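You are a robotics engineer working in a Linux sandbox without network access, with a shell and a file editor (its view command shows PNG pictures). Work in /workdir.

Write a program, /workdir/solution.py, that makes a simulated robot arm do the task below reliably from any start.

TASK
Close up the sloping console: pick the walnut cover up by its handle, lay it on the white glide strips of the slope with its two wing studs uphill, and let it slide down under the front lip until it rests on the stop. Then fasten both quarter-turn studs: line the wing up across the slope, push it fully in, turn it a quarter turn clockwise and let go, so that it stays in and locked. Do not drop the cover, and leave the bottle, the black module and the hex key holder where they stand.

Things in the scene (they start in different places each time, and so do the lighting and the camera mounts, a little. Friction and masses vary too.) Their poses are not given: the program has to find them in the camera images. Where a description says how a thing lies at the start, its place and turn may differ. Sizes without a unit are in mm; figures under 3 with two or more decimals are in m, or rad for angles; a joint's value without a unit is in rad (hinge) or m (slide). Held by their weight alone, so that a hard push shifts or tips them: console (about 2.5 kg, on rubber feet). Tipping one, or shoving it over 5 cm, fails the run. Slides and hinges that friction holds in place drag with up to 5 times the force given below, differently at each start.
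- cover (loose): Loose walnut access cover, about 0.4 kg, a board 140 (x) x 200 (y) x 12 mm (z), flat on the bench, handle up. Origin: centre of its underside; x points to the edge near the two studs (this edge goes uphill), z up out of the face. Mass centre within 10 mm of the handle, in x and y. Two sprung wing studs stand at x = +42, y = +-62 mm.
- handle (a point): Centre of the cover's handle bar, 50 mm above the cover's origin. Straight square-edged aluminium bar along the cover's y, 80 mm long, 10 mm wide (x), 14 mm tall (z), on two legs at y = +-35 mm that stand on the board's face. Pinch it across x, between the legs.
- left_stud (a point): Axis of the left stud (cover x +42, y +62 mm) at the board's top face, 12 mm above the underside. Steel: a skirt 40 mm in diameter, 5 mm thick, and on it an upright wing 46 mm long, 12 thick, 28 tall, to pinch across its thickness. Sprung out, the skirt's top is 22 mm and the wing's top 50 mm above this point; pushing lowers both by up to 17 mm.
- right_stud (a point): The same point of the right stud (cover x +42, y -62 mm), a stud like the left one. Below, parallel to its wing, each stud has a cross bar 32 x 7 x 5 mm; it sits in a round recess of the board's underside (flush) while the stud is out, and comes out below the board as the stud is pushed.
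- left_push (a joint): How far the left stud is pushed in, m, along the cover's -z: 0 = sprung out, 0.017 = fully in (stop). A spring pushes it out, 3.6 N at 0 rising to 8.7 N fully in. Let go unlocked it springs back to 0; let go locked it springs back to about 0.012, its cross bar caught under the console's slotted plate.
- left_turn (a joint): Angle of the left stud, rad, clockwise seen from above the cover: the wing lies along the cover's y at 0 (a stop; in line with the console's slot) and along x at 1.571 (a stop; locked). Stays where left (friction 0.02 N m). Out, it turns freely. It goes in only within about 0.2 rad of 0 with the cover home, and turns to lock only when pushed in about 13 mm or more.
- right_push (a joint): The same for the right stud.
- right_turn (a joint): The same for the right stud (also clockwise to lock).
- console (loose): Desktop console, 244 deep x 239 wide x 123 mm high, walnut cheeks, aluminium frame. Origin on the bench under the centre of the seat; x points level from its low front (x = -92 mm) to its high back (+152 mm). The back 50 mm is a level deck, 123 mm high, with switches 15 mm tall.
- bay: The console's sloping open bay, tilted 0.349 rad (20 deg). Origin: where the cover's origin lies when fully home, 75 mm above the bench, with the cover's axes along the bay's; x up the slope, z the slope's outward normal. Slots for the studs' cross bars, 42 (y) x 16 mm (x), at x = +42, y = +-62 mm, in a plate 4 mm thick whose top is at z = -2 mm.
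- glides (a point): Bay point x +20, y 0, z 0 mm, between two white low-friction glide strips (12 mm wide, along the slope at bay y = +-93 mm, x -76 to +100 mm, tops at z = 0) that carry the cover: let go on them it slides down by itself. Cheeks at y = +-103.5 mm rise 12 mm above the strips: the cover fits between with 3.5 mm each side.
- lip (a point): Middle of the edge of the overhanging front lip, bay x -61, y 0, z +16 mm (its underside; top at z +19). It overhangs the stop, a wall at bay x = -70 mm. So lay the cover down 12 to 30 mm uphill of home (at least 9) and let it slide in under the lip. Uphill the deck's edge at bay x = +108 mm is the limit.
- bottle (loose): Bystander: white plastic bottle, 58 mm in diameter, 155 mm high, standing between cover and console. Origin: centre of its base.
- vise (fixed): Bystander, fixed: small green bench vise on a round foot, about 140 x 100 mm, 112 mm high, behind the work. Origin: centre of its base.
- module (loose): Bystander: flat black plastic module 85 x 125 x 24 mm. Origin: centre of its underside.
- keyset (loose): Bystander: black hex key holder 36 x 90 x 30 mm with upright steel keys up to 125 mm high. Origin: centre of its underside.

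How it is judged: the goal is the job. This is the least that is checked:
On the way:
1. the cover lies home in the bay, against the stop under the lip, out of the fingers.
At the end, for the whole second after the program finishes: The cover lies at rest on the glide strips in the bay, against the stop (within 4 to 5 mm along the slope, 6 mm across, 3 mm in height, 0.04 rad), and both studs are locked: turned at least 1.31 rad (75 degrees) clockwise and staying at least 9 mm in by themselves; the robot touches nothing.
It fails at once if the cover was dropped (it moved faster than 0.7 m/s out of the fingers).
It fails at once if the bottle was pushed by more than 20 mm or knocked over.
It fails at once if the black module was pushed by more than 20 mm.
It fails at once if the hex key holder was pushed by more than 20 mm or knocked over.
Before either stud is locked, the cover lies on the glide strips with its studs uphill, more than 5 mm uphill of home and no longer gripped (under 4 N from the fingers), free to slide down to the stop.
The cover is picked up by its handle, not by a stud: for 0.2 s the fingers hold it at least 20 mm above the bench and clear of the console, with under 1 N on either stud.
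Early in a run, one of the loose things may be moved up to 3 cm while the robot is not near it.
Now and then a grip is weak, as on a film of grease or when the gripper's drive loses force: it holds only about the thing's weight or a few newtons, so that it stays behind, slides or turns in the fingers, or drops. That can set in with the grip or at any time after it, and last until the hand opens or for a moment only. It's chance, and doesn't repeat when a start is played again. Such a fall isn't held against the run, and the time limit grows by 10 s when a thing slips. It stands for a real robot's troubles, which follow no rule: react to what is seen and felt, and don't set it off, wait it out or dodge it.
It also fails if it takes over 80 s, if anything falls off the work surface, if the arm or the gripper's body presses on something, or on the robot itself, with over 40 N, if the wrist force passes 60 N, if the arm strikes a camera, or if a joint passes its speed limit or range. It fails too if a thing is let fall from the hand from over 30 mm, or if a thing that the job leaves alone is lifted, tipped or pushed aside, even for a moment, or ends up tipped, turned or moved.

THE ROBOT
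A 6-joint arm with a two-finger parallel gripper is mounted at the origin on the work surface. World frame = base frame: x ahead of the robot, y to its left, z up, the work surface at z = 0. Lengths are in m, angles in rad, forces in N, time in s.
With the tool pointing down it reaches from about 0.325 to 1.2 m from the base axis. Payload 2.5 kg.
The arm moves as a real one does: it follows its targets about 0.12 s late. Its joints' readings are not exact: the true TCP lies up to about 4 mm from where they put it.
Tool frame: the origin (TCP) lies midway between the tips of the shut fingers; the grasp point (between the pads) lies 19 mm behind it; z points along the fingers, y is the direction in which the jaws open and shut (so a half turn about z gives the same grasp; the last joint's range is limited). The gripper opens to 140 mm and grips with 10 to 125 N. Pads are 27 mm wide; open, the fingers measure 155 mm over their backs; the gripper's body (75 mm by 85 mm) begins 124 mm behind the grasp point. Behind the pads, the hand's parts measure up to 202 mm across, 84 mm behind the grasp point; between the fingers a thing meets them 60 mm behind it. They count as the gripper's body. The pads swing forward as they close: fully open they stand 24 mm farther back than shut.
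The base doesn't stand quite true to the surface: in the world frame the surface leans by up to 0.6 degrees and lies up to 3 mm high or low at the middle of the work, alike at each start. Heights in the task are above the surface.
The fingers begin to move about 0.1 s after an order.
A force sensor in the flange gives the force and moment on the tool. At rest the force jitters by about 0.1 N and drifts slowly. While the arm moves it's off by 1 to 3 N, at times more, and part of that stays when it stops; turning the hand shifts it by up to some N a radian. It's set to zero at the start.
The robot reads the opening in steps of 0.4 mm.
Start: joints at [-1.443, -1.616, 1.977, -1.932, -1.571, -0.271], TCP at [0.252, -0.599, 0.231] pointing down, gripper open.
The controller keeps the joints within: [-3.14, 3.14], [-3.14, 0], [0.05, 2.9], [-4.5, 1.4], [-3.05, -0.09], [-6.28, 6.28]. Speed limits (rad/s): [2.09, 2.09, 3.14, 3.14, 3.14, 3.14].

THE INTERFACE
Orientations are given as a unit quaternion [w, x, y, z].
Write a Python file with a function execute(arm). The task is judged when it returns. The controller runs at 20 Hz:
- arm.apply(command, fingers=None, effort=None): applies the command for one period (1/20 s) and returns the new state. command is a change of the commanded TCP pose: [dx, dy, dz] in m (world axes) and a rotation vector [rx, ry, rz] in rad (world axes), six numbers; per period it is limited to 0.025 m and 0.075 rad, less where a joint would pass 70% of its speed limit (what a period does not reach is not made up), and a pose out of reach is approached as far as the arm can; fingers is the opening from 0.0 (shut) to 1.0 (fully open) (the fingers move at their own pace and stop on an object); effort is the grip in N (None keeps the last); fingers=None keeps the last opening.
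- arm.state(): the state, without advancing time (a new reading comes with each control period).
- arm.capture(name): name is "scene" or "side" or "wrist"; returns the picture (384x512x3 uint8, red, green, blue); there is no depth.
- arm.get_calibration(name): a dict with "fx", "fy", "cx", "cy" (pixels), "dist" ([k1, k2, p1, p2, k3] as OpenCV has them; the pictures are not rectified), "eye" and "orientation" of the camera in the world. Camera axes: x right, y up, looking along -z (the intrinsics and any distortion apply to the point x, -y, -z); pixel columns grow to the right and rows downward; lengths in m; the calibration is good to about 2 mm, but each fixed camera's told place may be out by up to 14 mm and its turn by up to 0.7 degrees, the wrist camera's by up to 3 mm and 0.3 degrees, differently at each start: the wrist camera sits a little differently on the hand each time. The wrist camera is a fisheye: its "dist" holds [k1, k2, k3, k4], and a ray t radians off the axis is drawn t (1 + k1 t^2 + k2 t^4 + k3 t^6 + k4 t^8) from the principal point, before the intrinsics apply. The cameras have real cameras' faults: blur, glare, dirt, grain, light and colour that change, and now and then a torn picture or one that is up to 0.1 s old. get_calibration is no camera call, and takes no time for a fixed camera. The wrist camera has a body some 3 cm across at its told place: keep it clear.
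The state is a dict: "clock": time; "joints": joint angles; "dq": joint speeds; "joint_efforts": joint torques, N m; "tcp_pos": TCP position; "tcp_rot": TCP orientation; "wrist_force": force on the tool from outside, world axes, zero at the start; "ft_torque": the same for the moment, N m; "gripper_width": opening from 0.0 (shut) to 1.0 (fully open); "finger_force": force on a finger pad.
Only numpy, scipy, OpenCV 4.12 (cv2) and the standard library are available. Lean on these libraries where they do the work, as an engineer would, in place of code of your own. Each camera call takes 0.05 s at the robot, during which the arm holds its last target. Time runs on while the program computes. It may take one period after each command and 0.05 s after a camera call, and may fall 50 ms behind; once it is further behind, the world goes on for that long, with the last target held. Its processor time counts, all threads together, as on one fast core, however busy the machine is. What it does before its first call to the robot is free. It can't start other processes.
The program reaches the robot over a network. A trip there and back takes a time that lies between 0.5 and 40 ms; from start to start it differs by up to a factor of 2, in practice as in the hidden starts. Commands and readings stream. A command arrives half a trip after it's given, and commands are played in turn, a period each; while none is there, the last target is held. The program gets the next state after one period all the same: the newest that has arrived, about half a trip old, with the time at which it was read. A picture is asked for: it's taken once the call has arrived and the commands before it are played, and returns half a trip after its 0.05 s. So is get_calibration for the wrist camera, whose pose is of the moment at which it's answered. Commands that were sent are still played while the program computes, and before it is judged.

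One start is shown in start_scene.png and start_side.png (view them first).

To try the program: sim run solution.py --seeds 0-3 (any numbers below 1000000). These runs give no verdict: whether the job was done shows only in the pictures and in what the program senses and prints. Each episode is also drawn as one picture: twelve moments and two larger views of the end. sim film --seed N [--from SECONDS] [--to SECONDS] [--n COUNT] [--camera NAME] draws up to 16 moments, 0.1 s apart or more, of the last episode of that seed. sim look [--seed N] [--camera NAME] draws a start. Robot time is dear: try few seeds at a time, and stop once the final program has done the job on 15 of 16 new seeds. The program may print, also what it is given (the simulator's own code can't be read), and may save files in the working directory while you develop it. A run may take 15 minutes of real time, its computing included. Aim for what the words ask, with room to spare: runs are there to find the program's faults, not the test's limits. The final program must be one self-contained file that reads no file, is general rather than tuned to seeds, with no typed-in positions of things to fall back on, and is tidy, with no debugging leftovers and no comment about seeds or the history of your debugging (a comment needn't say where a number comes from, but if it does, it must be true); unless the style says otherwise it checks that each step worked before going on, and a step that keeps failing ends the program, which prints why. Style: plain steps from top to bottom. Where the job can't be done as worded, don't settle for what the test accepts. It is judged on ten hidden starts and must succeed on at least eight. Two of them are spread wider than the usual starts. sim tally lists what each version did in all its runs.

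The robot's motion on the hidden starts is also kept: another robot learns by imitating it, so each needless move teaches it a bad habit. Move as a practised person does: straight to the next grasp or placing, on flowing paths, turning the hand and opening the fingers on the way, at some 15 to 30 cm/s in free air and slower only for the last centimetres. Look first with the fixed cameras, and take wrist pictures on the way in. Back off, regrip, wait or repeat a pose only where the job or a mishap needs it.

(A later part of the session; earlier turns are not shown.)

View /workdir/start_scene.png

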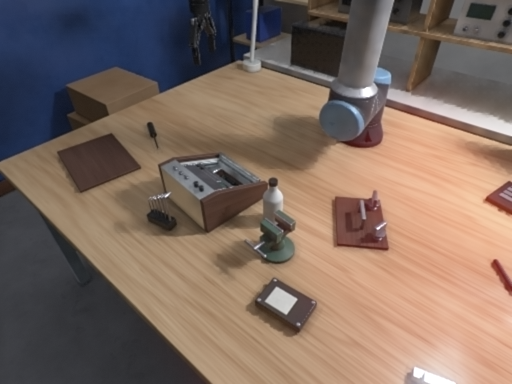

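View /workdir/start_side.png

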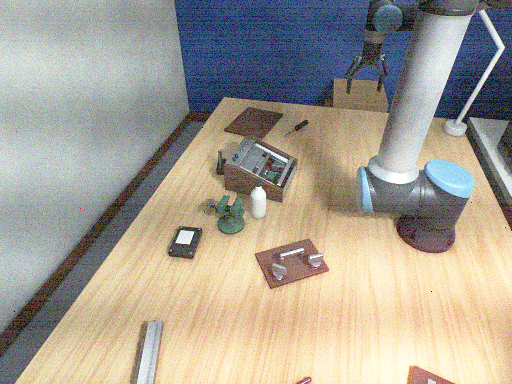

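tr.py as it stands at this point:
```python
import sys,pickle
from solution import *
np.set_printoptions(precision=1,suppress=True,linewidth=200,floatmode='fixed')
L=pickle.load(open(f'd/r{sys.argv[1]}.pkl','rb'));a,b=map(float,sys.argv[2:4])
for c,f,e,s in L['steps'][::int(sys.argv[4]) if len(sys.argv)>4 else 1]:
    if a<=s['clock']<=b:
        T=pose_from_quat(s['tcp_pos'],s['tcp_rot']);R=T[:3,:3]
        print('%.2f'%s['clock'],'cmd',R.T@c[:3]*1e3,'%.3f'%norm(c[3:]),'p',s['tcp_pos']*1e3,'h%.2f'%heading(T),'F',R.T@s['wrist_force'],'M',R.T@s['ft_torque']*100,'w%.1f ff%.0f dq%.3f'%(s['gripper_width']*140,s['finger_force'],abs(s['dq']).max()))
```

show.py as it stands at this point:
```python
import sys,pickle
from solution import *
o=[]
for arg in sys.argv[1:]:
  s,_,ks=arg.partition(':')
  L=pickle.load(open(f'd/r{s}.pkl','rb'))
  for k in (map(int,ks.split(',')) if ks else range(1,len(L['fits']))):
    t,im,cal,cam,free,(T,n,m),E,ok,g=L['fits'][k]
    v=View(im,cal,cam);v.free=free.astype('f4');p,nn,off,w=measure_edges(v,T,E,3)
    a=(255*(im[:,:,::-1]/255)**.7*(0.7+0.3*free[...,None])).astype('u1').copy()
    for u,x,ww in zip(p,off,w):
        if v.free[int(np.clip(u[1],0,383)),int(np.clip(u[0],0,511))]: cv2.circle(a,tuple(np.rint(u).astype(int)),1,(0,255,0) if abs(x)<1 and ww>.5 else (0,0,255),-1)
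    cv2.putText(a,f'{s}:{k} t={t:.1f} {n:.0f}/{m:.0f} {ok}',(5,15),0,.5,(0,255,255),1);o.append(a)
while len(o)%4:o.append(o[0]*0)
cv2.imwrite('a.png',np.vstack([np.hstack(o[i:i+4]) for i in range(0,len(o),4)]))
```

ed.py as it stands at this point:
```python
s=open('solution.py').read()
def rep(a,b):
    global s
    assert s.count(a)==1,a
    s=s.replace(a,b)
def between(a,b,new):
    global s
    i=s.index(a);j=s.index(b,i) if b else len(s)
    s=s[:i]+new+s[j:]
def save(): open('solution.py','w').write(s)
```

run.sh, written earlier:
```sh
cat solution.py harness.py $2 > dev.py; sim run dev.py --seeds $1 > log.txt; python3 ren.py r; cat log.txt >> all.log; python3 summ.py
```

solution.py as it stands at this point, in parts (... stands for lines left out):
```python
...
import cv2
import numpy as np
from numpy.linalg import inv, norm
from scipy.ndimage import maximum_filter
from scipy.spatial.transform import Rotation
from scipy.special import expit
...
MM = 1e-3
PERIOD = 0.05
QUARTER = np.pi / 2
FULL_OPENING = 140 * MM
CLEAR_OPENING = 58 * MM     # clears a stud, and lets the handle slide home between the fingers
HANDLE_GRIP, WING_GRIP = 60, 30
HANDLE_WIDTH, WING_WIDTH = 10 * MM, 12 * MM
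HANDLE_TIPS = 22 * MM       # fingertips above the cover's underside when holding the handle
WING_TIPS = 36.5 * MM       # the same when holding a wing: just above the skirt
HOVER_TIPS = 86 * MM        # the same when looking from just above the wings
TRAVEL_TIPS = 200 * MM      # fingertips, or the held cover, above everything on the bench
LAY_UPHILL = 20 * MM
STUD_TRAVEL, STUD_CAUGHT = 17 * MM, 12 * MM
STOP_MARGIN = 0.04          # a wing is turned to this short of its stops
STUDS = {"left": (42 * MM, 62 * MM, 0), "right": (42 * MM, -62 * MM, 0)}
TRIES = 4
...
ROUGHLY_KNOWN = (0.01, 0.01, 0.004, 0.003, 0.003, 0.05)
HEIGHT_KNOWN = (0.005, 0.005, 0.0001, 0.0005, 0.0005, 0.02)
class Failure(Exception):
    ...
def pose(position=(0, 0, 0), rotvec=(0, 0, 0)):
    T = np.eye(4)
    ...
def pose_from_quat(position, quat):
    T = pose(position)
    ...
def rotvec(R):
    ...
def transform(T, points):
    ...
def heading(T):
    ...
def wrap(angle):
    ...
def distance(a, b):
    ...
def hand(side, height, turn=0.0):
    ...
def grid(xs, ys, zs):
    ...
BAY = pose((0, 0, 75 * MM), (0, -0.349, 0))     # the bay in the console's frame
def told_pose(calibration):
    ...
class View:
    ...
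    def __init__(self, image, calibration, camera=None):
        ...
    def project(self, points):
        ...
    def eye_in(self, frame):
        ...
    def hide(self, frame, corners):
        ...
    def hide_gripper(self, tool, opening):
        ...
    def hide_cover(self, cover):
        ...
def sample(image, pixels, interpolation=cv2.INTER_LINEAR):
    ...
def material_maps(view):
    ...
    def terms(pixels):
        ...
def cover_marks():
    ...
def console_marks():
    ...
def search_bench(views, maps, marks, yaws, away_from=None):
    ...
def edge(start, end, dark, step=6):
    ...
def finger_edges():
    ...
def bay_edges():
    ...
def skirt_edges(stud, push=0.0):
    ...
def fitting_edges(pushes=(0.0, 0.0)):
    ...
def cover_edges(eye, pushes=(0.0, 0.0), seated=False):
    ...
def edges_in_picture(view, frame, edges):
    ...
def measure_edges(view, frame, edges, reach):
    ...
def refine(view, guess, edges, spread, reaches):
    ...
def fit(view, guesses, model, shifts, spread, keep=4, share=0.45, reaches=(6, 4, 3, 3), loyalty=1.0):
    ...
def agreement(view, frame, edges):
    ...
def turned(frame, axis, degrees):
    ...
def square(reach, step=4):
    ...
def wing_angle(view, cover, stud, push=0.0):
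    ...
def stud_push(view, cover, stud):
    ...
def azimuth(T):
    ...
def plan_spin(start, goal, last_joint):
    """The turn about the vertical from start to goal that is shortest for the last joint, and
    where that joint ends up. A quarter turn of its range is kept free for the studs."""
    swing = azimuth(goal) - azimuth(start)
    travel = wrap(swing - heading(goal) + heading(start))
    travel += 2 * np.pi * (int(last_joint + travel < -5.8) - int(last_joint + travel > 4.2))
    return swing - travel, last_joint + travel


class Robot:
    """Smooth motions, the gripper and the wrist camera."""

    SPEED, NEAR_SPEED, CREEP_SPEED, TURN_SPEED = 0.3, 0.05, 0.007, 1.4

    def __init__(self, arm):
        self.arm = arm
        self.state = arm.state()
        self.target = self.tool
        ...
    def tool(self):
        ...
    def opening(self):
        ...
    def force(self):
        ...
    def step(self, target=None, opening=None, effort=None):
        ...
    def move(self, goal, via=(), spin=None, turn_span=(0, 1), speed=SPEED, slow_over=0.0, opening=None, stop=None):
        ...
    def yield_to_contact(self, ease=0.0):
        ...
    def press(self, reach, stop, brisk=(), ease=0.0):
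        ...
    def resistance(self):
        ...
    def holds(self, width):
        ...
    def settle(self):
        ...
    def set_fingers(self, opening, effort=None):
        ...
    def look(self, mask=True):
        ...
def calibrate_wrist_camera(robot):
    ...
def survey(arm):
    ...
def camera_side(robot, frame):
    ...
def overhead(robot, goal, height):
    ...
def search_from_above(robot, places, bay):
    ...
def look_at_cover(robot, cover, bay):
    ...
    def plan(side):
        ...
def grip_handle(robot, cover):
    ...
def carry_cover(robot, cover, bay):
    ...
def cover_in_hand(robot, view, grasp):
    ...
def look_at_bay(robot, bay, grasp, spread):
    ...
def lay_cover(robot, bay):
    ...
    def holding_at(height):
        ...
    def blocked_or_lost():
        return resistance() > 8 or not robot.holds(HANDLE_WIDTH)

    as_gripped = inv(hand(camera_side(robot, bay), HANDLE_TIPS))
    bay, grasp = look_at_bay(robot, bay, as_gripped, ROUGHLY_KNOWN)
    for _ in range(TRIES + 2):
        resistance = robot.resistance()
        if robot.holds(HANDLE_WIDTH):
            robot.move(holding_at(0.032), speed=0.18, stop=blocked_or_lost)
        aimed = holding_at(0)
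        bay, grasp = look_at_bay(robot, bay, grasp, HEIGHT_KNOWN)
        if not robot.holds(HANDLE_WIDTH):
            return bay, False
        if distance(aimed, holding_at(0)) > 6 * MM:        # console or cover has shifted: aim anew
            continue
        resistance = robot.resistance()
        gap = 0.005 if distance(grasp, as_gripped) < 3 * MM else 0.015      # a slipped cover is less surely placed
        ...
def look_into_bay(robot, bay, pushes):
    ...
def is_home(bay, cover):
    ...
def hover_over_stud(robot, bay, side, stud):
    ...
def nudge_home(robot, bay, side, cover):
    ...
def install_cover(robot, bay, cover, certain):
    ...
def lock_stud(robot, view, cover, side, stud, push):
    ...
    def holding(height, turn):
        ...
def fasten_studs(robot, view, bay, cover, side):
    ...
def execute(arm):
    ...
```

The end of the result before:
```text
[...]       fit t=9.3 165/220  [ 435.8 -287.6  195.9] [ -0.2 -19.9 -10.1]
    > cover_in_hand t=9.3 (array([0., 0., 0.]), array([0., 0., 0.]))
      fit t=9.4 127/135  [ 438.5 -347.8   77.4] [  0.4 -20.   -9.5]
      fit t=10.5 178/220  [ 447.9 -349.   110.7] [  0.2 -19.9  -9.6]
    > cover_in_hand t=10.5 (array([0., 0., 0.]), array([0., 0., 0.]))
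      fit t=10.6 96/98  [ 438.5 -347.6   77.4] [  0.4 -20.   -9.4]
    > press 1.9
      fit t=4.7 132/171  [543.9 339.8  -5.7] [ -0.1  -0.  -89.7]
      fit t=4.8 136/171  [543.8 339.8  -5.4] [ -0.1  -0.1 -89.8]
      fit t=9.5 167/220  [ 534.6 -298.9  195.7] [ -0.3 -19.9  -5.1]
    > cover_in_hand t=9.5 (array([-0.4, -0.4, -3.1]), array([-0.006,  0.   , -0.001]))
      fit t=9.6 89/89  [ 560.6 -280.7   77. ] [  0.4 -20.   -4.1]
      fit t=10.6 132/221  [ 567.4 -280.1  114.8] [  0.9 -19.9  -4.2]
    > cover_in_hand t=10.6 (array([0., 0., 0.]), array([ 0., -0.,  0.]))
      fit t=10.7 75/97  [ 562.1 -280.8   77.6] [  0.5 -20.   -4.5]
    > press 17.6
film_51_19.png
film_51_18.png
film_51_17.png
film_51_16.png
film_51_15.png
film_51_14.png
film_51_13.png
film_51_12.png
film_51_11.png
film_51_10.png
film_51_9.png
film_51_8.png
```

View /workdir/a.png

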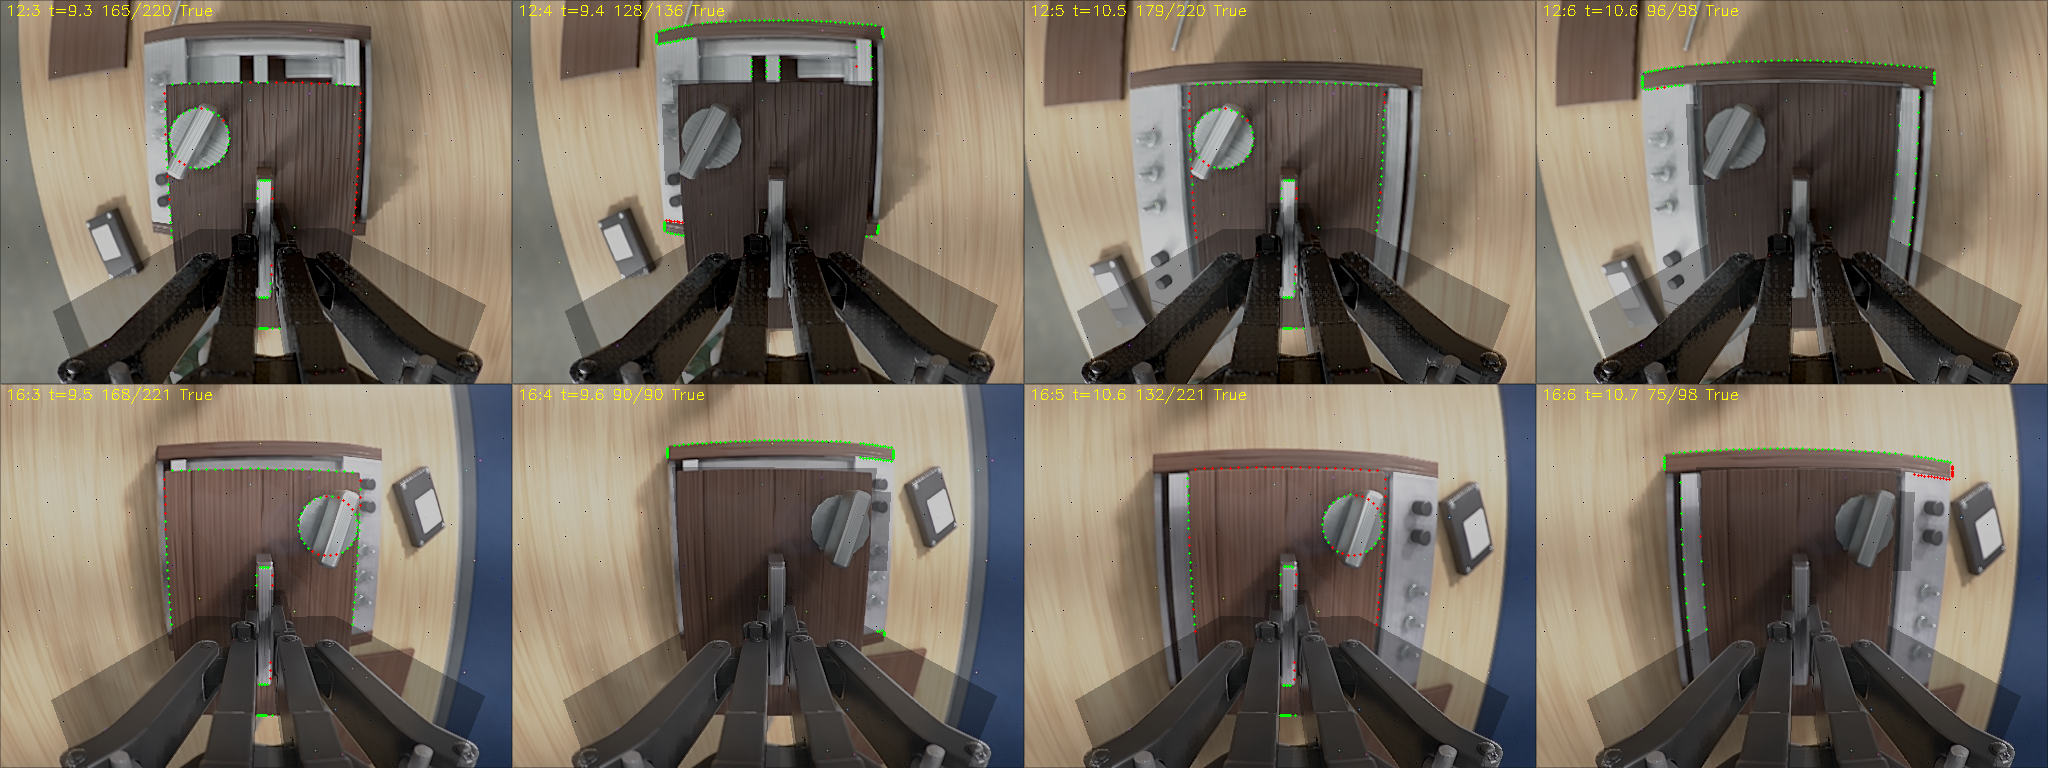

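```bash
cd /workdir; python3 tr.py 12 4.9 6.4 | cut -c1-140; python3 tr.py 16 5.4 6.5| cut -c1-140;  for s in 12 16; do python3 tr.py $s 6.4 13 | grep -v "w8.2 ff5[89]" | cut -c1-140| head -8; done; python3 show.py 12:2 16:2 5:2 13:2
```

View /workdir/a.png

```text
4.94 cmd [-0.0 -0.0  6.7] 0.000 p [560.0 216.5  51.9] h1.63 F [ 1.6  2.2 -0.4] M [8.5 0.3 3.0] w44.0 ff0 dq0.293
4.99 cmd [-0.0 -0.0  6.7] 0.000 p [560.0 216.5  45.2] h1.63 F [ 0.1  1.8 -0.3] M [ 8.3 -1.5  3.1] w44.0 ff0 dq0.301
5.04 cmd [-0.0 -0.0  5.8] 0.000 p [560.0 216.5  38.5] h1.63 F [0.6 1.8 0.0] M [ 9.3 -0.1  2.7] w44.0 ff0 dq0.300
5.09 cmd [-0.0  0.0  3.4] 0.000 p [559.9 216.4  32.0] h1.63 F [-0.2  1.2  0.0] M [ 6.5 -0.6  3.0] w44.0 ff0 dq0.277
5.14 cmd [0.0 0.0 0.9] 0.000 p [559.7 216.4  26.4] h1.63 F [0.6 0.6 1.0] M [ 6.6 -0.4  3.5] w44.0 ff0 dq0.212
5.19 cmd [0.0 0.0 0.0] 0.000 p [559.5 216.3  22.5] h1.63 F [0.5 0.7 1.2] M [9.1 1.6 2.0] w44.0 ff0 dq0.128
5.24 cmd [0.0 0.0 0.0] 0.000 p [559.5 216.3  20.4] h1.63 F [0.7 1.5 0.4] M [ 9.3 -1.3  3.3] w44.0 ff0 dq0.064
5.29 cmd [0.0 0.0 0.0] 0.000 p [559.5 216.4  19.5] h1.63 F [ 0.3  1.9 -0.1] M [ 9.3 -1.0  2.6] w36.2 ff0 dq0.030
5.34 cmd [0.0 0.0 0.0] 0.000 p [559.6 216.4  19.2] h1.63 F [ 0.3  1.7 -0.1] M [ 7.4 -0.9  3.0] w23.8 ff0 dq0.014
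5.39 cmd [0.0 0.0 0.0] 0.000 p [559.7 216.4  19.1] h1.63 F [ 0.2  2.0 -0.7] M [-75.9   1.3   1.0] w11.4 ff2 dq0.076
5.44 cmd [0.0 0.0 0.0] 0.000 p [560.1 216.4  19.4] h1.63 F [ 0.8  1.2 -0.9] M [31.2  8.3  1.9] w8.2 ff59 dq0.003
5.49 cmd [0.0 0.0 0.0] 0.000 p [560.1 216.4  19.3] h1.63 F [ 0.1  0.4 -4.7] M [31.3  5.5  2.3] w8.2 ff60 dq0.001
5.54 cmd [0.0 0.0 0.0] 0.000 p [560.1 216.4  19.4] h1.63 F [ 0.3  1.1 -4.4] M [28.5  4.5  2.9] w8.2 ff59 dq0.002
5.59 cmd [-0.0 -0.0 -0.4] 0.000 p [560.1 216.4  19.4] h1.63 F [ 0.2  1.5 -4.1] M [24.1  4.5  2.4] w8.2 ff59 dq0.002
5.64 cmd [-0.0 -0.0 -1.8] 0.000 p [560.0 216.4  19.4] h1.63 F [0.6 2.9 2.0] M [-27.4   4.0   2.9] w8.2 ff59 dq0.016
5.69 cmd [-0.0 -0.0 -4.3] 0.000 p [559.6 216.4  19.7] h1.63 F [0.1 1.6 6.5] M [ 7.1 -0.0  1.9] w8.2 ff58 dq0.053
5.74 cmd [-0.0 -0.0 -7.5] 0.000 p [559.2 216.3  21.2] h1.63 F [0.6 1.6 7.4] M [ 2.1 -2.9  4.3] w8.2 ff58 dq0.127
5.79 cmd [ -0.0  -0.1 -10.7] 0.000 p [559.0 216.3  24.8] h1.63 F [0.6 2.3 7.2] M [1.0 1.0 1.8] w8.2 ff58 dq0.240
5.84 cmd [ -0.0  -0.1 -13.2] 0.000 p [558.8 216.3  31.3] h1.63 F [-0.7  2.7  7.1] M [ 3.9 -0.4  3.2] w8.2 ff58 dq0.369
5.89 cmd [ -0.0  -0.1 -14.6] 0.000 p [558.8 216.3  40.6] h1.63 F [0.0 3.1 7.0] M [ 3.1 -1.5  3.0] w8.2 ff58 dq0.484
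5.94 cmd [ -0.0  -0.1 -15.0] 0.000 p [559.0 216.3  52.4] h1.63 F [0.3 2.3 6.8] M [ 3.4 -1.9  3.3] w8.2 ff58 dq0.570
5.99 cmd [ -0.0  -0.1 -15.0] 0.000 p [559.3 216.3  65.9] h1.63 F [-0.7  1.5  6.4] M [ 2.7 -1.5  1.8] w8.2 ff58 dq0.620
6.04 cmd [ -0.0  -0.1 -15.0] 0.000 p [559.5 216.4  80.4] h1.63 F [0.7 2.0 6.0] M [ 2.0 -4.0  4.3] w8.2 ff58 dq0.639
6.09 cmd [ -0.0  -0.1 -15.0] 0.000 p [559.7 216.4  95.2] h1.63 F [-1.2  1.7  2.9] M [ 2.8 -1.4  2.4] w8.2 ff58 dq0.644
6.14 cmd [ -0.0  -0.1 -15.0] 0.000 p [559.7 216.4 110.2] h1.63 F [-1.1  0.5  3.6] M [ 1.2 -2.4  2.4] w8.2 ff58 dq0.643
6.19 cmd [ -0.0  -0.1 -15.0] 0.000 p [559.8 216.4 125.2] h1.63 F [0.6 1.1 4.9] M [ 1.1 -2.6  2.5] w8.2 ff58 dq0.638
6.24 cmd [ -0.2  -0.1 -14.8] 0.001 p [559.8 216.4 140.2] h1.63 F [1.2 0.9 4.0] M [ 2.6 -0.6  1.9] w8.2 ff58 dq0.632
6.29 cmd [ -0.7  -0.3 -14.0] 0.005 p [559.8 216.4 155.1] h1.63 F [ 1.1 -0.1  4.3] M [ 2.6 -0.3  2.7] w8.2 ff58 dq0.619
6.34 cmd [ -2.0  -0.7 -12.0] 0.014 p [559.8 216.1 169.8] h1.63 F [0.8 2.2 4.7] M [2.6 6.0 2.5] w8.2 ff58 dq0.598
6.39 cmd [-4.0 -1.3 -9.2] 0.027 p [559.7 215.4 183.8] h1.62 F [0.7 1.9 3.1] M [-2.5 12.5  1.9] w8.2 ff56 dq0.558
5.40 cmd [-0.0  0.0  6.8] 0.000 p [544.0 339.9  43.1] h0.00 F [ 2.2 -0.9  1.4] M [ 5.4  9.7 -2.9] w44.0 ff0 dq0.288
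5.45 cmd [-0.0  0.0  5.9] 0.000 p [543.9 339.9  36.3] h0.00 F [ 1.6 -1.7  0.2] M [ 5.0  9.4 -1.6] w44.0 ff0 dq0.287
5.50 cmd [ 0.0 -0.0  3.4] 0.000 p [543.9 339.8  29.7] h0.00 F [ 2.2 -1.1  1.2] M [ 5.9 11.6 -2.2] w44.0 ff0 dq0.266
5.55 cmd [ 0.0 -0.0  0.9] 0.000 p [543.7 339.8  24.0] h0.00 F [ 2.5 -1.4  1.0] M [ 6.5 10.3 -1.7] w44.0 ff0 dq0.203
5.60 cmd [0.0 0.0 0.0] 0.000 p [543.5 339.7  20.0] h0.00 F [ 1.8 -1.1  1.3] M [ 5.5  9.2 -2.0] w44.0 ff0 dq0.125
5.65 cmd [0.0 0.0 0.0] 0.000 p [543.5 339.7  17.8] h0.00 F [ 1.7 -1.6  0.5] M [ 5.6  8.5 -1.3] w44.0 ff0 dq0.059
5.70 cmd [0.0 0.0 0.0] 0.000 p [543.5 339.7  16.9] h0.00 F [ 2.5 -1.3  0.2] M [ 5.5 10.2 -2.3] w36.2 ff0 dq0.027
5.75 cmd [0.0 0.0 0.0] 0.000 p [543.6 339.8  16.6] h0.00 F [ 2.3 -1.7 -0.3] M [ 5.3  9.0 -1.8] w23.8 ff0 dq0.014
5.80 cmd [0.0 0.0 0.0] 0.000 p [543.7 339.8  16.6] h0.00 F [ 2.2 -1.6 -0.4] M [ 5.4  8.3 -1.9] w11.4 ff0 dq0.005
5.85 cmd [0.0 0.0 0.0] 0.000 p [544.0 339.9  16.8] h0.00 F [ 2.3 -2.2 -2.7] M [12.5 11.5 -2.0] w8.2 ff60 dq0.002
5.90 cmd [0.0 0.0 0.0] 0.000 p [544.0 339.9  16.8] h0.00 F [ 1.5 -1.8 -2.9] M [ 6.2 -9.0 -1.1] w8.2 ff60 dq0.001
5.95 cmd [0.0 0.0 0.0] 0.000 p [544.0 339.9  16.8] h0.00 F [ 1.8 -1.8 -3.0] M [ 6.8 -6.4 -1.6] w8.2 ff60 dq0.002
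6.00 cmd [-0.0  0.0 -0.4] 0.000 p [544.0 339.9  16.8] h0.00 F [ 2.0 -2.5 -2.6] M [ 8.7 -2.3 -1.5] w8.2 ff60 dq0.002
6.05 cmd [-0.0  0.0 -1.7] 0.000 p [544.0 339.9  16.8] h0.00 F [ 2.8 -2.3  1.9] M [ 9.8 31.1 -2.6] w8.2 ff59 dq0.013
6.10 cmd [-0.0  0.0 -4.2] 0.000 p [543.6 339.7  17.1] h0.00 F [ 2.9 -1.7  4.7] M [ 3.4 16.1 -2.1] w8.2 ff59 dq0.051
6.15 cmd [-0.0  0.0 -7.4] 0.000 p [543.3 339.6  18.6] h0.00 F [ 1.8 -1.4  5.6] M [ 8.4 11.9 -1.8] w8.2 ff59 dq0.120
6.20 cmd [ -0.0   0.0 -10.6] 0.000 p [543.1 339.6  22.2] h0.00 F [ 1.7 -1.2  6.7] M [10.2 11.4 -1.6] w8.2 ff59 dq0.221
6.25 cmd [ -0.1   0.0 -13.1] 0.000 p [542.9 339.5  28.6] h0.00 F [ 2.1 -0.7  6.1] M [ 9.1  9.3 -1.7] w8.2 ff59 dq0.340
6.30 cmd [ -0.1   0.0 -14.4] 0.000 p [542.9 339.5  37.7] h0.00 F [ 1.4 -1.5  6.5] M [ 8.1  8.6 -1.0] w8.2 ff59 dq0.449
6.35 cmd [ -0.1   0.0 -14.8] 0.000 p [543.1 339.6  49.4] h0.00 F [ 1.9 -1.7  5.2] M [ 8.9  9.4 -1.0] w8.2 ff59 dq0.531
6.40 cmd [ -0.1   0.0 -14.8] 0.000 p [543.3 339.6  62.8] h0.00 F [ 2.1 -1.8  4.5] M [10.0 10.1 -0.7] w8.2 ff59 dq0.579
6.45 cmd [ -0.1   0.0 -14.8] 0.000 p [543.5 339.7  77.1] h0.00 F [3.1 0.2 3.7] M [ 9.3 10.7 -1.2] w8.2 ff59 dq0.599
6.50 cmd [ -0.0   0.0 -14.8] 0.000 p [543.7 339.8  91.7] h0.00 F [ 4.5 -0.6  4.9] M [ 8.9 13.6 -3.0] w8.2 ff59 dq0.606
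6.44 cmd [-6.2 -1.9 -5.9] 0.042 p [559.2 213.5 196.1] h1.61 F [0.2 1.4 4.5] M [-1.8 18.5  1.0] w7.8 ff62 dq0.499
6.49 cmd [-8.2 -2.3 -3.0] 0.056 p [558.4 209.9 206.2] h1.58 F [0.8 3.0 3.2] M [-6.5 26.0  1.3] w7.8 ff62 dq0.451
6.54 cmd [-9.7 -2.3 -1.0] 0.065 p [556.9 204.4 213.4] h1.55 F [2.1 1.0 3.3] M [-4.2 28.1  1.3] w7.8 ff62 dq0.632
6.59 cmd [-10.4  -2.0  -0.1] 0.069 p [555.0 197.1 217.8] h1.50 F [1.6 1.2 4.4] M [-4.6 21.8  2.0] w7.8 ff62 dq0.780
6.64 cmd [-10.6  -1.4   0.1] 0.070 p [552.6 188.4 220.1] h1.44 F [0.7 2.5 2.6] M [-4.8 14.2  2.7] w7.8 ff62 dq0.877
6.69 cmd [-10.7  -0.7   0.1] 0.070 p [549.9 178.7 221.0] h1.38 F [0.4 1.3 2.1] M [-6.8  5.8  3.7] w7.8 ff62 dq0.919
6.74 cmd [-10.7   0.0   0.1] 0.070 p [547.1 168.6 221.3] h1.31 F [1.5 2.0 2.9] M [-9.1  1.2  4.2] w7.8 ff62 dq0.933
6.79 cmd [-10.7   0.8   0.0] 0.070 p [544.4 158.4 221.3] h1.24 F [2.3 1.6 4.3] M [-12.9  -1.2   4.3] w7.8 ff62 dq0.931
9.30 cmd [0.0 0.0 0.0] 0.000 p [ 526.4 -297.6  219.4] h1.48 F [ 5.0 -0.1  3.4] M [131.3  13.8 -13.8] w8.2 ff57 dq0.038
9.35 cmd [0.0 0.0 0.0] 0.000 p [ 526.4 -297.8  219.4] h1.48 F [5.3 0.1 4.2] M [121.2  14.6 -13.8] w7.8 ff66 dq0.016
9.61 cmd [0.3 0.0 1.1] 0.000 p [ 526.5 -297.8  219.5] h1.48 F [ 5.2 -0.5  3.6] M [132.6  19.8 -12.4] w7.8 ff66 dq0.003
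9.66 cmd [0.9 0.1 4.0] 0.001 p [ 526.6 -297.7  219.2] h1.48 F [ 5.0 -0.9  3.1] M [136.3  18.8 -12.4] w7.8 ff66 dq0.033
9.71 cmd [1.6 0.1 6.9] 0.002 p [ 527.3 -297.6  218.0] h1.48 F [ 5.5 -1.0  2.0] M [134.7  14.1 -12.7] w7.8 ff66 dq0.114
9.76 cmd [1.8 0.2 8.0] 0.002 p [ 528.7 -297.1  215.0] h1.48 F [ 4.8 -0.5  1.8] M [130.2  10.9 -12.3] w7.8 ff66 dq0.217
9.81 cmd [1.8 0.2 8.0] 0.002 p [ 530.8 -296.1  209.9] h1.49 F [3.6 0.0 2.1] M [129.5  12.0 -11.0] w7.8 ff66 dq0.294
9.86 cmd [1.8 0.2 8.0] 0.002 p [ 533.4 -294.7  203.4] h1.49 F [4.5 0.2 4.4] M [130.2  15.1 -12.4] w7.8 ff66 dq0.341
```

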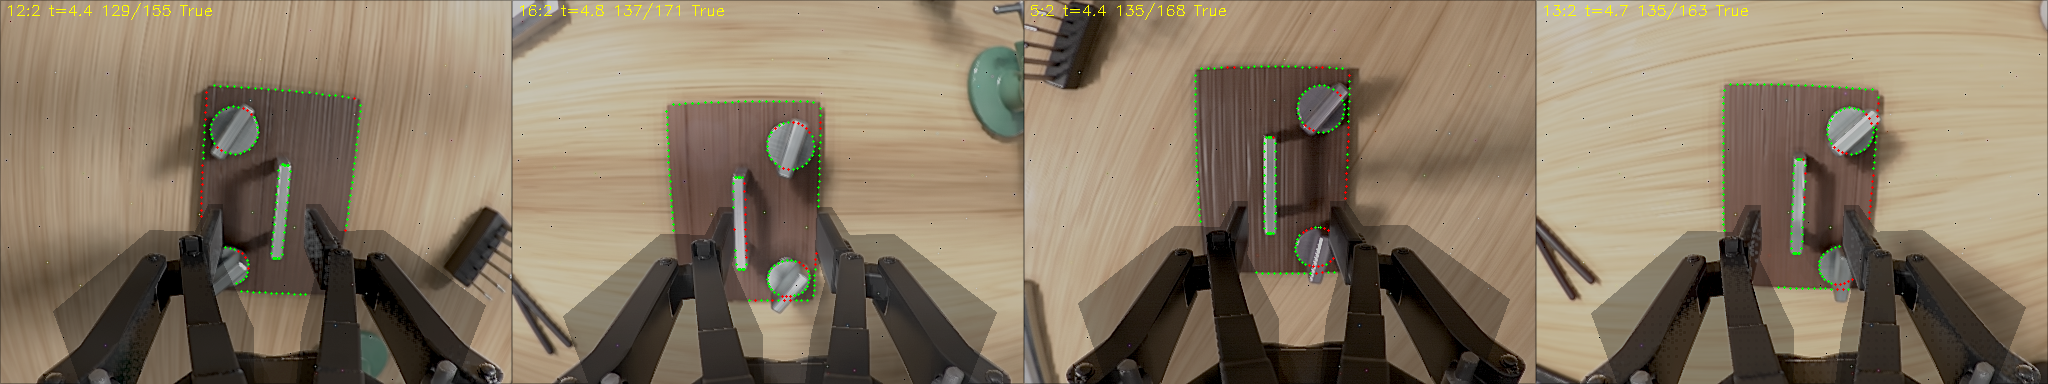

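```bash
cd /workdir; python3 - <<'E'
from ed import *
rep('gap = 0.005 if','gap = 0.0065 if')
rep('0.3, 0.05, 0.007, 1.4','0.3, 0.05, 0.0075, 1.4')
save()
E
cat > fA.py <<'E'

# faults: cover stays behind on first lift; first line-up does nothing; later a wing is lost mid-turn
_n=dict(carry=0,lock=0); _carry=carry_cover; _lock=lock_stud; _mv=Robot.move
def carry_cover(robot,c,b):
    _n['carry']+=1
    if _n['carry']==1:
        robot.set_fingers(0.02); robot.move(pose((0,0,.045))@robot.target); robot.set_fingers(0)
    return _carry(robot,c,b)
def lock_stud(robot,view,cover,side,stud,push):
    _n['lock']+=1; k=[0]
    def mv(s,goal,*a,**kw):
        k[0]+=1
        if _n['lock']==1 and k[0]==2: return _mv(s,cover@pose(stud)@hand(side,WING_TIPS,.7))
        if _n['lock']==3 and k[0]==3:
            _mv(s,s.target@pose(rotvec=(0,0,.8))); return True
        return _mv(s,goal,*a,**kw)
    Robot.move=mv
    r=_lock(robot,view,cover,side,stud,push); Robot.move=_mv; return r
E
cat > fB.py <<'E'

# fault: the cover comes out of the fingers askew on the console
_n=dict(lay=0); _lay=lay_cover
def lay_cover(robot,bay):
    _n['lay']+=1
    if _n['lay']>1: return _lay(robot,bay)
    g=inv(hand(camera_side(robot,bay),HANDLE_TIPS)); bay,g=look_at_bay(robot,bay,g,ROUGHLY_KNOWN)
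    sg=camera_side(robot,bay)
    robot.move(bay@pose((.02,-sg*OFF,.026),(0,0,YAW))@inv(g)); robot.settle(); r=robot.resistance()
    robot.press(.03,lambda:r()>3); robot.set_fingers(.1); robot.move(robot.target@pose((0,0,-.07))); robot.set_fingers(0)
    return bay,False
OFF,YAW=.035,.25
E
bash run.sh 20-21 fA.py; bash run.sh 22-23 fB.py
```

```text
seed 20: ran (53.34 s, 2.02 s of it while the program computed)  {'wrist_N': 31.43, 'joint_speed': 0.51}
   fits 55/78 109/130 109/130 187/204 130/151 130/151 164/221 120/121 158/221 97/97 114/128 105/111 109/128 115/121 109/128 104/111 65/73 106/122 64/72 97/97 93/128 105/111 117/128 109/117 113/128 104/111 65/73 107/122 95/119 93/104
   search_bench [' 2.08)', ' 1.95)']   press ['6.8', '3.2', '17.2', '17.1', '5.0', '17.2', '5.1']   wing_angle ['0.48', '0.66', '0.36', '0.82', '1.52', '0.06', '0.8', '1.5', '1.52']   stud_push ['0.0', '0.0', '0.012', '0.0', '0.012', '0.012']
   bay [-0.3,0.5,0.],[0.,0.,-0.002]|[-0.2,-0.8,-0.],[-0.,0.,-0.002]|[-0.3,-0.8,0.],[0.,0.,-0.002]|[-0.2,-3.1,-0.],[0.,0.,0.003]|[0.2,-2.6,0.],[0.,0.,0.003]|[-0.2,-2.7,-0.],[-0.,0.,-0.]|[0.4,-1.6,-0.],[0.,0.,-0.003]|[0.1,-1.7,0.],[-0.,0.,-0.003]|[-0.1,-2.5,-0.],[0.,0.,0.004]|[0.5,-1.7,0.],[0.,0.,0.001]
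    The cover slipped out of the fingers on the way.
    The left stud is not locked; trying again.
    The left stud is not locked; trying again.
    The right stud is not locked; trying again.
    The left stud is not locked; trying again.
    Done: the cover is home and both studs are locked.
seed 21: ran (40.63 s, 2.1 s of it while the program computed)  {'wrist_N': 26.09, 'joint_speed': 0.54}
   fits 78/78 124/161 128/161 137/204 91/159 113/159 86/159 81/159 155/217 123/131 149/216 85/96 77/85 75/95 71/77 89/118 72/84 74/95 109/121 109/110 108/119 120/126 109/121 109/110 75/100 106/124
   search_bench [' 2.0)', ' 1.45)']   press ['16.9', '3.2', '17.2', '17.2', '5.0']   wing_angle ['0.36', '0.68', '0.6', '1.52', '0.84', '0.82', '1.52', '1.52']   stud_push ['0.0', '0.012', '0.012', '0.012', '0.012']
   bay [-1.7,0.9,0.],[-0.,-0.,-0.003]|[-0.3,1.8,-0.],[0.,0.,-0.006]|[0.3,1.6,-0.],[0.,-0.,-0.003]|[-0.6,-2.2,0.],[0.,-0.,-0.003]|[-0.9,-2.1,0.],[0.,0.,0.]|[-0.3,-2.2,0.],[0.,-0.,0.001]|[0.6,-1.5,0.],[0.,-0.,-0.004]
    The cover slipped out of the fingers on the way.
    > cover_in_hand t=12.8 (array([ -0.4,  -7.1, -14. ]), array([-0.023,  0.   ,  0.001]))
    The left stud is not locked; trying again.
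    The right stud is not locked; trying again.
    Done: the cover is home and both studs are locked.
seed 22: ran (48.69 s, 5.58 s of it while the program computed)  {'wrist_N': 26.8, 'joint_speed': 0.51}
   fits 78/78 109/158 111/158 176/204 127/156 124/156 171/218 102/103 97/200 65/150REJECT 65/150REJECT 66/150REJECT 65/150REJECT 185/197 135/156 136/156 155/219 122/122 146/222 87/99 70/84 84/94 91/121 110/114 68/100 118/124
   search_bench [' 2.15)', ' 1.81)']   press ['9.4', '7.6', '17.2', '17.3']   wing_angle ['0.32', '0.66', '1.5', '1.52']   stud_push ['0.012', '0.012']
   bay [-0.1,0.6,0.],[0.,-0.,-0.003]|[-0.7,-2.2,0.],[0.,0.,-0.003]|[-0.7,-2.,0.],[0.,-0.,-0.002]
    The cover slipped out of the fingers on the way.
    The cover does not lie home in the bay.
    The cover is not where it seemed to be; searching again.
    Done: the cover is home and both studs are locked.
seed 23: ran (43.83 s, 5.72 s of it while the program computed)  {'wrist_N': 24.02, 'joint_speed': 0.56}
   fits 78/78 120/153 120/153 186/225 93/103 88/204REJECT 94/197 62/157REJECT 67/160REJECT 67/160REJECT 65/160REJECT 171/204 143/159 144/159 172/224 109/123 142/221 79/98 72/85 81/95 101/125 91/113 78/100 104/125
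   search_bench [' 2.26)', ' 1.49)']   press ['9.7', '8.6', '17.1', '17.2']   wing_angle ['0.0', '0.64', '1.5', '1.52']   stud_push ['0.012', '0.012']
   bay [-0.5,0.2,0.],[-0.,-0.,-0.004]|[0.6,0.2,-0.],[0.,0.,-0.005]|[0.3,-0.3,-0.],[-0.,0.,0.001]
    The cover does not lie home in the bay.
    The cover is not where it seemed to be; searching again.
    Done: the cover is home and both studs are locked.
```

```bash
cd /workdir; awk '/^seed 20:/{p=1} /^seed 22:/{p=0} p' all.log | grep -v "look_into" | cut -c1-110; python3 show.py 21:3,4,5,7 22:8,9,13,14 23:6,7,11,12 20:18,20,26,28
```

View /workdir/a.png

```text
seed 20: ran (53.34 s, 2.02 s of it while the program computed)
  peaks (forces smoothed over 0.04 s; joint_speed as a share of its limit): {'wrist_N': 31.43, 'joint_speed': 
  printed:
      fit t=0.1 55/78  [ 252.  -599.2  233.6] [-179.9    0.   -67. ]
    > search_bench t=0.3 (array([ 0.434, -0.272]), 0, 2.08)
    > search_bench t=0.4 (array([0.514, 0.288]), 120, 1.95)
      fit t=4.6 109/130  [484.2 277.8  -6.3] [1.000e-01 1.000e-01 1.203e+02]
      fit t=4.6 109/130  [484.2 277.7  -6.5] [1.000e-01 2.000e-01 1.204e+02]
    The cover slipped out of the fingers on the way.
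      fit t=8.9 187/204  [484.3 277.1  -5.3] [  0.2   1.  120.4]
      fit t=10.2 130/151  [484.9 277.6  -5.9] [1.000e-01 1.100e+00 1.203e+02]
      fit t=10.3 130/151  [484.9 277.5  -5.8] [1.000e-01 1.100e+00 1.204e+02]
      fit t=14.4 164/221  [ 410.  -227.   198.8] [ -0.1 -20.   -0.1]
    > cover_in_hand t=14.4 (array([0., 0., 0.]), array([0., 0., 0.]))
      fit t=14.5 120/121  [ 425.4 -270.9   74.8] [  0.4 -20.    0.4]
      fit t=15.6 158/221  [ 433.2 -270.8  111.3] [  0.5 -19.9   0.3]
    > cover_in_hand t=15.6 (array([0., 0., 0.]), array([0., 0., 0.]))
      fit t=15.7 97/97  [ 425.6 -271.2   74.9] [  0.4 -20.    0.5]
    > press 6.8
      fit t=18.9 114/128  [ 425.5 -270.8   74.7] [  0.4 -20.    0.5]
      fit t=18.9 105/111  [ 425.8 -271.3   74.8] [  0.4 -20.    0.6]
    > wing_angle t=18.9 0.48
    > press 3.2
    > lock_stud t=21.3 False
      fit t=22.1 109/128  [ 425.6 -272.1   74.7] [  0.4 -20.    0.5]
      fit t=22.1 115/121  [ 425.7 -271.4   74.7] [  0.3 -20.    0.6]
    > stud_push t=22.1 0.0
    The left stud is not locked; trying again.
      fit t=22.8 109/128  [ 425.6 -272.1   74.7] [  0.4 -20.    0.5]
      fit t=22.8 104/111  [ 425.9 -271.4   74.7] [  0.3 -20.    0.6]
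    > wing_angle t=22.9 0.66
    > press 17.2
    > lock_stud t=27.9 True
      fit t=29.5 65/73  [ 425.5 -274.2   74.6] [  0.3 -20.    0.7]
      fit t=29.6 106/122  [ 425.7 -271.1   74.7] [  0.4 -20.    0.5]
    > wing_angle t=29.6 0.36
    > press 17.1
    > lock_stud t=33.9 True
      fit t=34.7 64/72  [ 425.7 -274.    74.7] [  0.3 -20.    0.7]
      fit t=34.8 97/97  [ 425.5 -271.4   74.6] [  0.4 -20.    0.5]
    > stud_push t=34.8 0.0
    > stud_push t=34.8 0.012
    > wing_angle t=34.8 0.82
    The left stud is not locked; trying again.
    The right stud is not locked; trying again.
      fit t=35.9 93/128  [ 425.7 -273.5   74.7] [  0.3 -20.    0.6]
      fit t=35.9 105/111  [ 425.8 -270.8   74.8] [  0.3 -20.    0.6]
    > wing_angle t=35.9 1.52
    > press 5.0
    > lock_stud t=40.0 False
      fit t=40.7 117/128  [ 425.6 -272.8   74.7] [  0.4 -20.    0.4]
      fit t=40.7 109/117  [ 425.2 -271.2   74.5] [  0.4 -20.    0.5]
    > stud_push t=40.8 0.0
    The left stud is not locked; trying again.
      fit t=41.6 113/128  [ 425.8 -273.    74.7] [  0.4 -20.    0.4]
      fit t=41.6 104/111  [ 425.8 -271.3   74.7] [  0.3 -20.    0.6]
    > wing_angle t=41.7 0.06
    > press 17.2
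    > lock_stud t=46.5 True
      fit t=48.1 65/73  [ 425.6 -273.6   74.6] [  0.3 -20.    0.7]
      fit t=48.1 107/122  [ 425.6 -271.1   74.7] [  0.4 -20.    0.5]
    > wing_angle t=48.2 0.8
    > press 5.1
    > lock_stud t=51.2 True
      fit t=51.9 95/119  [ 426.  -273.7   74.8] [  0.4 -20.    0.5]
      fit t=51.9 93/104  [ 425.6 -272.1   74.6] [  0.4 -20.    0.4]
    > stud_push t=52.0 0.012
    > stud_push t=52.0 0.012
    > wing_angle t=52.0 1.5
    > wing_angle t=52.0 1.52
    Done: the cover is home and both studs are locked.
    KEY 11857665
seed 21: ran (40.63 s, 2.1 s of it while the program computed)
  peaks (forces smoothed over 0.04 s; joint_speed as a share of its limit): {'wrist_N': 26.09, 'joint_speed': 
  printed:
      fit t=0.1 78/78  [ 252.  -600.4  232.5] [180.    0.  -67.2]
    > search_bench t=0.3 (array([0.434, 0.288]), -10, 2.0)
    > search_bench t=0.4 (array([ 0.514, -0.232]), -142, 1.45)
      fit t=3.0 124/161  [ 518.7 -236.2   -1.2] [ 1.000e-01 -1.000e-01 -1.448e+02]
      fit t=3.0 128/161  [ 518.5 -236.1   -1.2] [ 2.000e-01 -1.000e-01 -1.448e+02]
    The cover slipped out of the fingers on the way.
      fit t=7.3 137/204  [ 519.2 -242.7   16. ] [   1.7   -2.9 -145. ]
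      fit t=8.5 91/159  [ 523.1 -241.8   13.4] [   1.9   -1.4 -144.4]
      fit t=8.6 113/159  [ 519.6 -240.     6.1] [   1.4   -2.2 -145. ]
      fit t=8.7 86/159  [ 522.8 -241.5   12.6] [   1.8   -1.1 -145.1]
      fit t=8.7 81/159  [ 522.7 -241.4   12.2] [   1.7   -0.5 -145.3]
      fit t=12.8 155/217  [405.3 239.9 185.4] [ -1.4 -19.9 -10. ]
    > cover_in_hand t=12.8 (array([ -0.4,  -7.1, -14. ]), array([-0.023,  0.   ,  0.001]))
      fit t=12.9 123/131  [463.  284.7  72.7] [  0.4 -19.9 -11.4]
      fit t=14.0 149/216  [471.1 281.5 107.3] [ -0.2 -19.8 -11.3]
    > cover_in_hand t=14.0 (array([0., 0., 0.]), array([-0., -0., -0.]))
      fit t=14.2 85/96  [464.5 284.7  73.3] [  0.5 -19.9 -11.6]
    > press 16.9
      fit t=18.5 77/85  [463.6 286.1  71.8] [  0.5 -19.9 -11.9]
      fit t=18.5 75/95  [465.  284.9  72.4] [  0.5 -19.9 -11.7]
    > wing_angle t=18.5 0.36
    > press 3.2
    > lock_stud t=20.9 False
      fit t=21.7 71/77  [463.6 286.9  71.8] [  0.6 -19.9 -11.9]
      fit t=21.7 89/118  [463.5 285.1  71.9] [  0.5 -19.9 -11.6]
    > stud_push t=21.7 0.0
    The left stud is not locked; trying again.
      fit t=22.4 72/84  [463.8 286.7  71.9] [  0.5 -19.9 -11.8]
      fit t=22.5 74/95  [463.2 285.2  71.7] [  0.5 -19.9 -11.7]
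    > wing_angle t=22.5 0.68
    > press 17.2
    > lock_stud t=27.6 True
      fit t=29.2 109/121  [462.8 282.   71.8] [  0.5 -19.9 -11.8]
      fit t=29.2 109/110  [463.8 284.   72. ] [  0.5 -19.9 -11.6]
    > wing_angle t=29.2 0.6
    > press 17.2
    > lock_stud t=33.8 True
      fit t=34.6 108/119  [462.8 282.   71.8] [  0.5 -19.9 -11.7]
      fit t=34.6 120/126  [464.  283.9  72. ] [  0.5 -19.9 -11.7]
    > stud_push t=34.6 0.012
    > stud_push t=34.6 0.012
    > wing_angle t=34.7 1.52
    > wing_angle t=34.7 0.84
    The right stud is not locked; trying again.
      fit t=35.5 109/121  [463.1 281.9  71.8] [  0.4 -19.9 -11.6]
      fit t=35.5 109/110  [463.8 284.   71.9] [  0.5 -19.9 -11.6]
    > wing_angle t=35.5 0.82
    > press 5.0
    > lock_stud t=38.5 True
      fit t=39.2 75/100  [462.5 282.3  71.6] [  0.5 -19.9 -11.7]
      fit t=39.2 106/124  [462.3 283.9  71.3] [  0.4 -19.9 -11.4]
    > stud_push t=39.2 0.012
    > stud_push t=39.2 0.012
    > wing_angle t=39.3 1.52
    > wing_angle t=39.3 1.52
    Done: the cover is home and both studs are locked.
    KEY 11741595
seed 20 drawn, picture: /workdir/pics/film_53_20.png
seed 21 drawn, picture: /workdir/pics/film_53_21.png
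2 run
```

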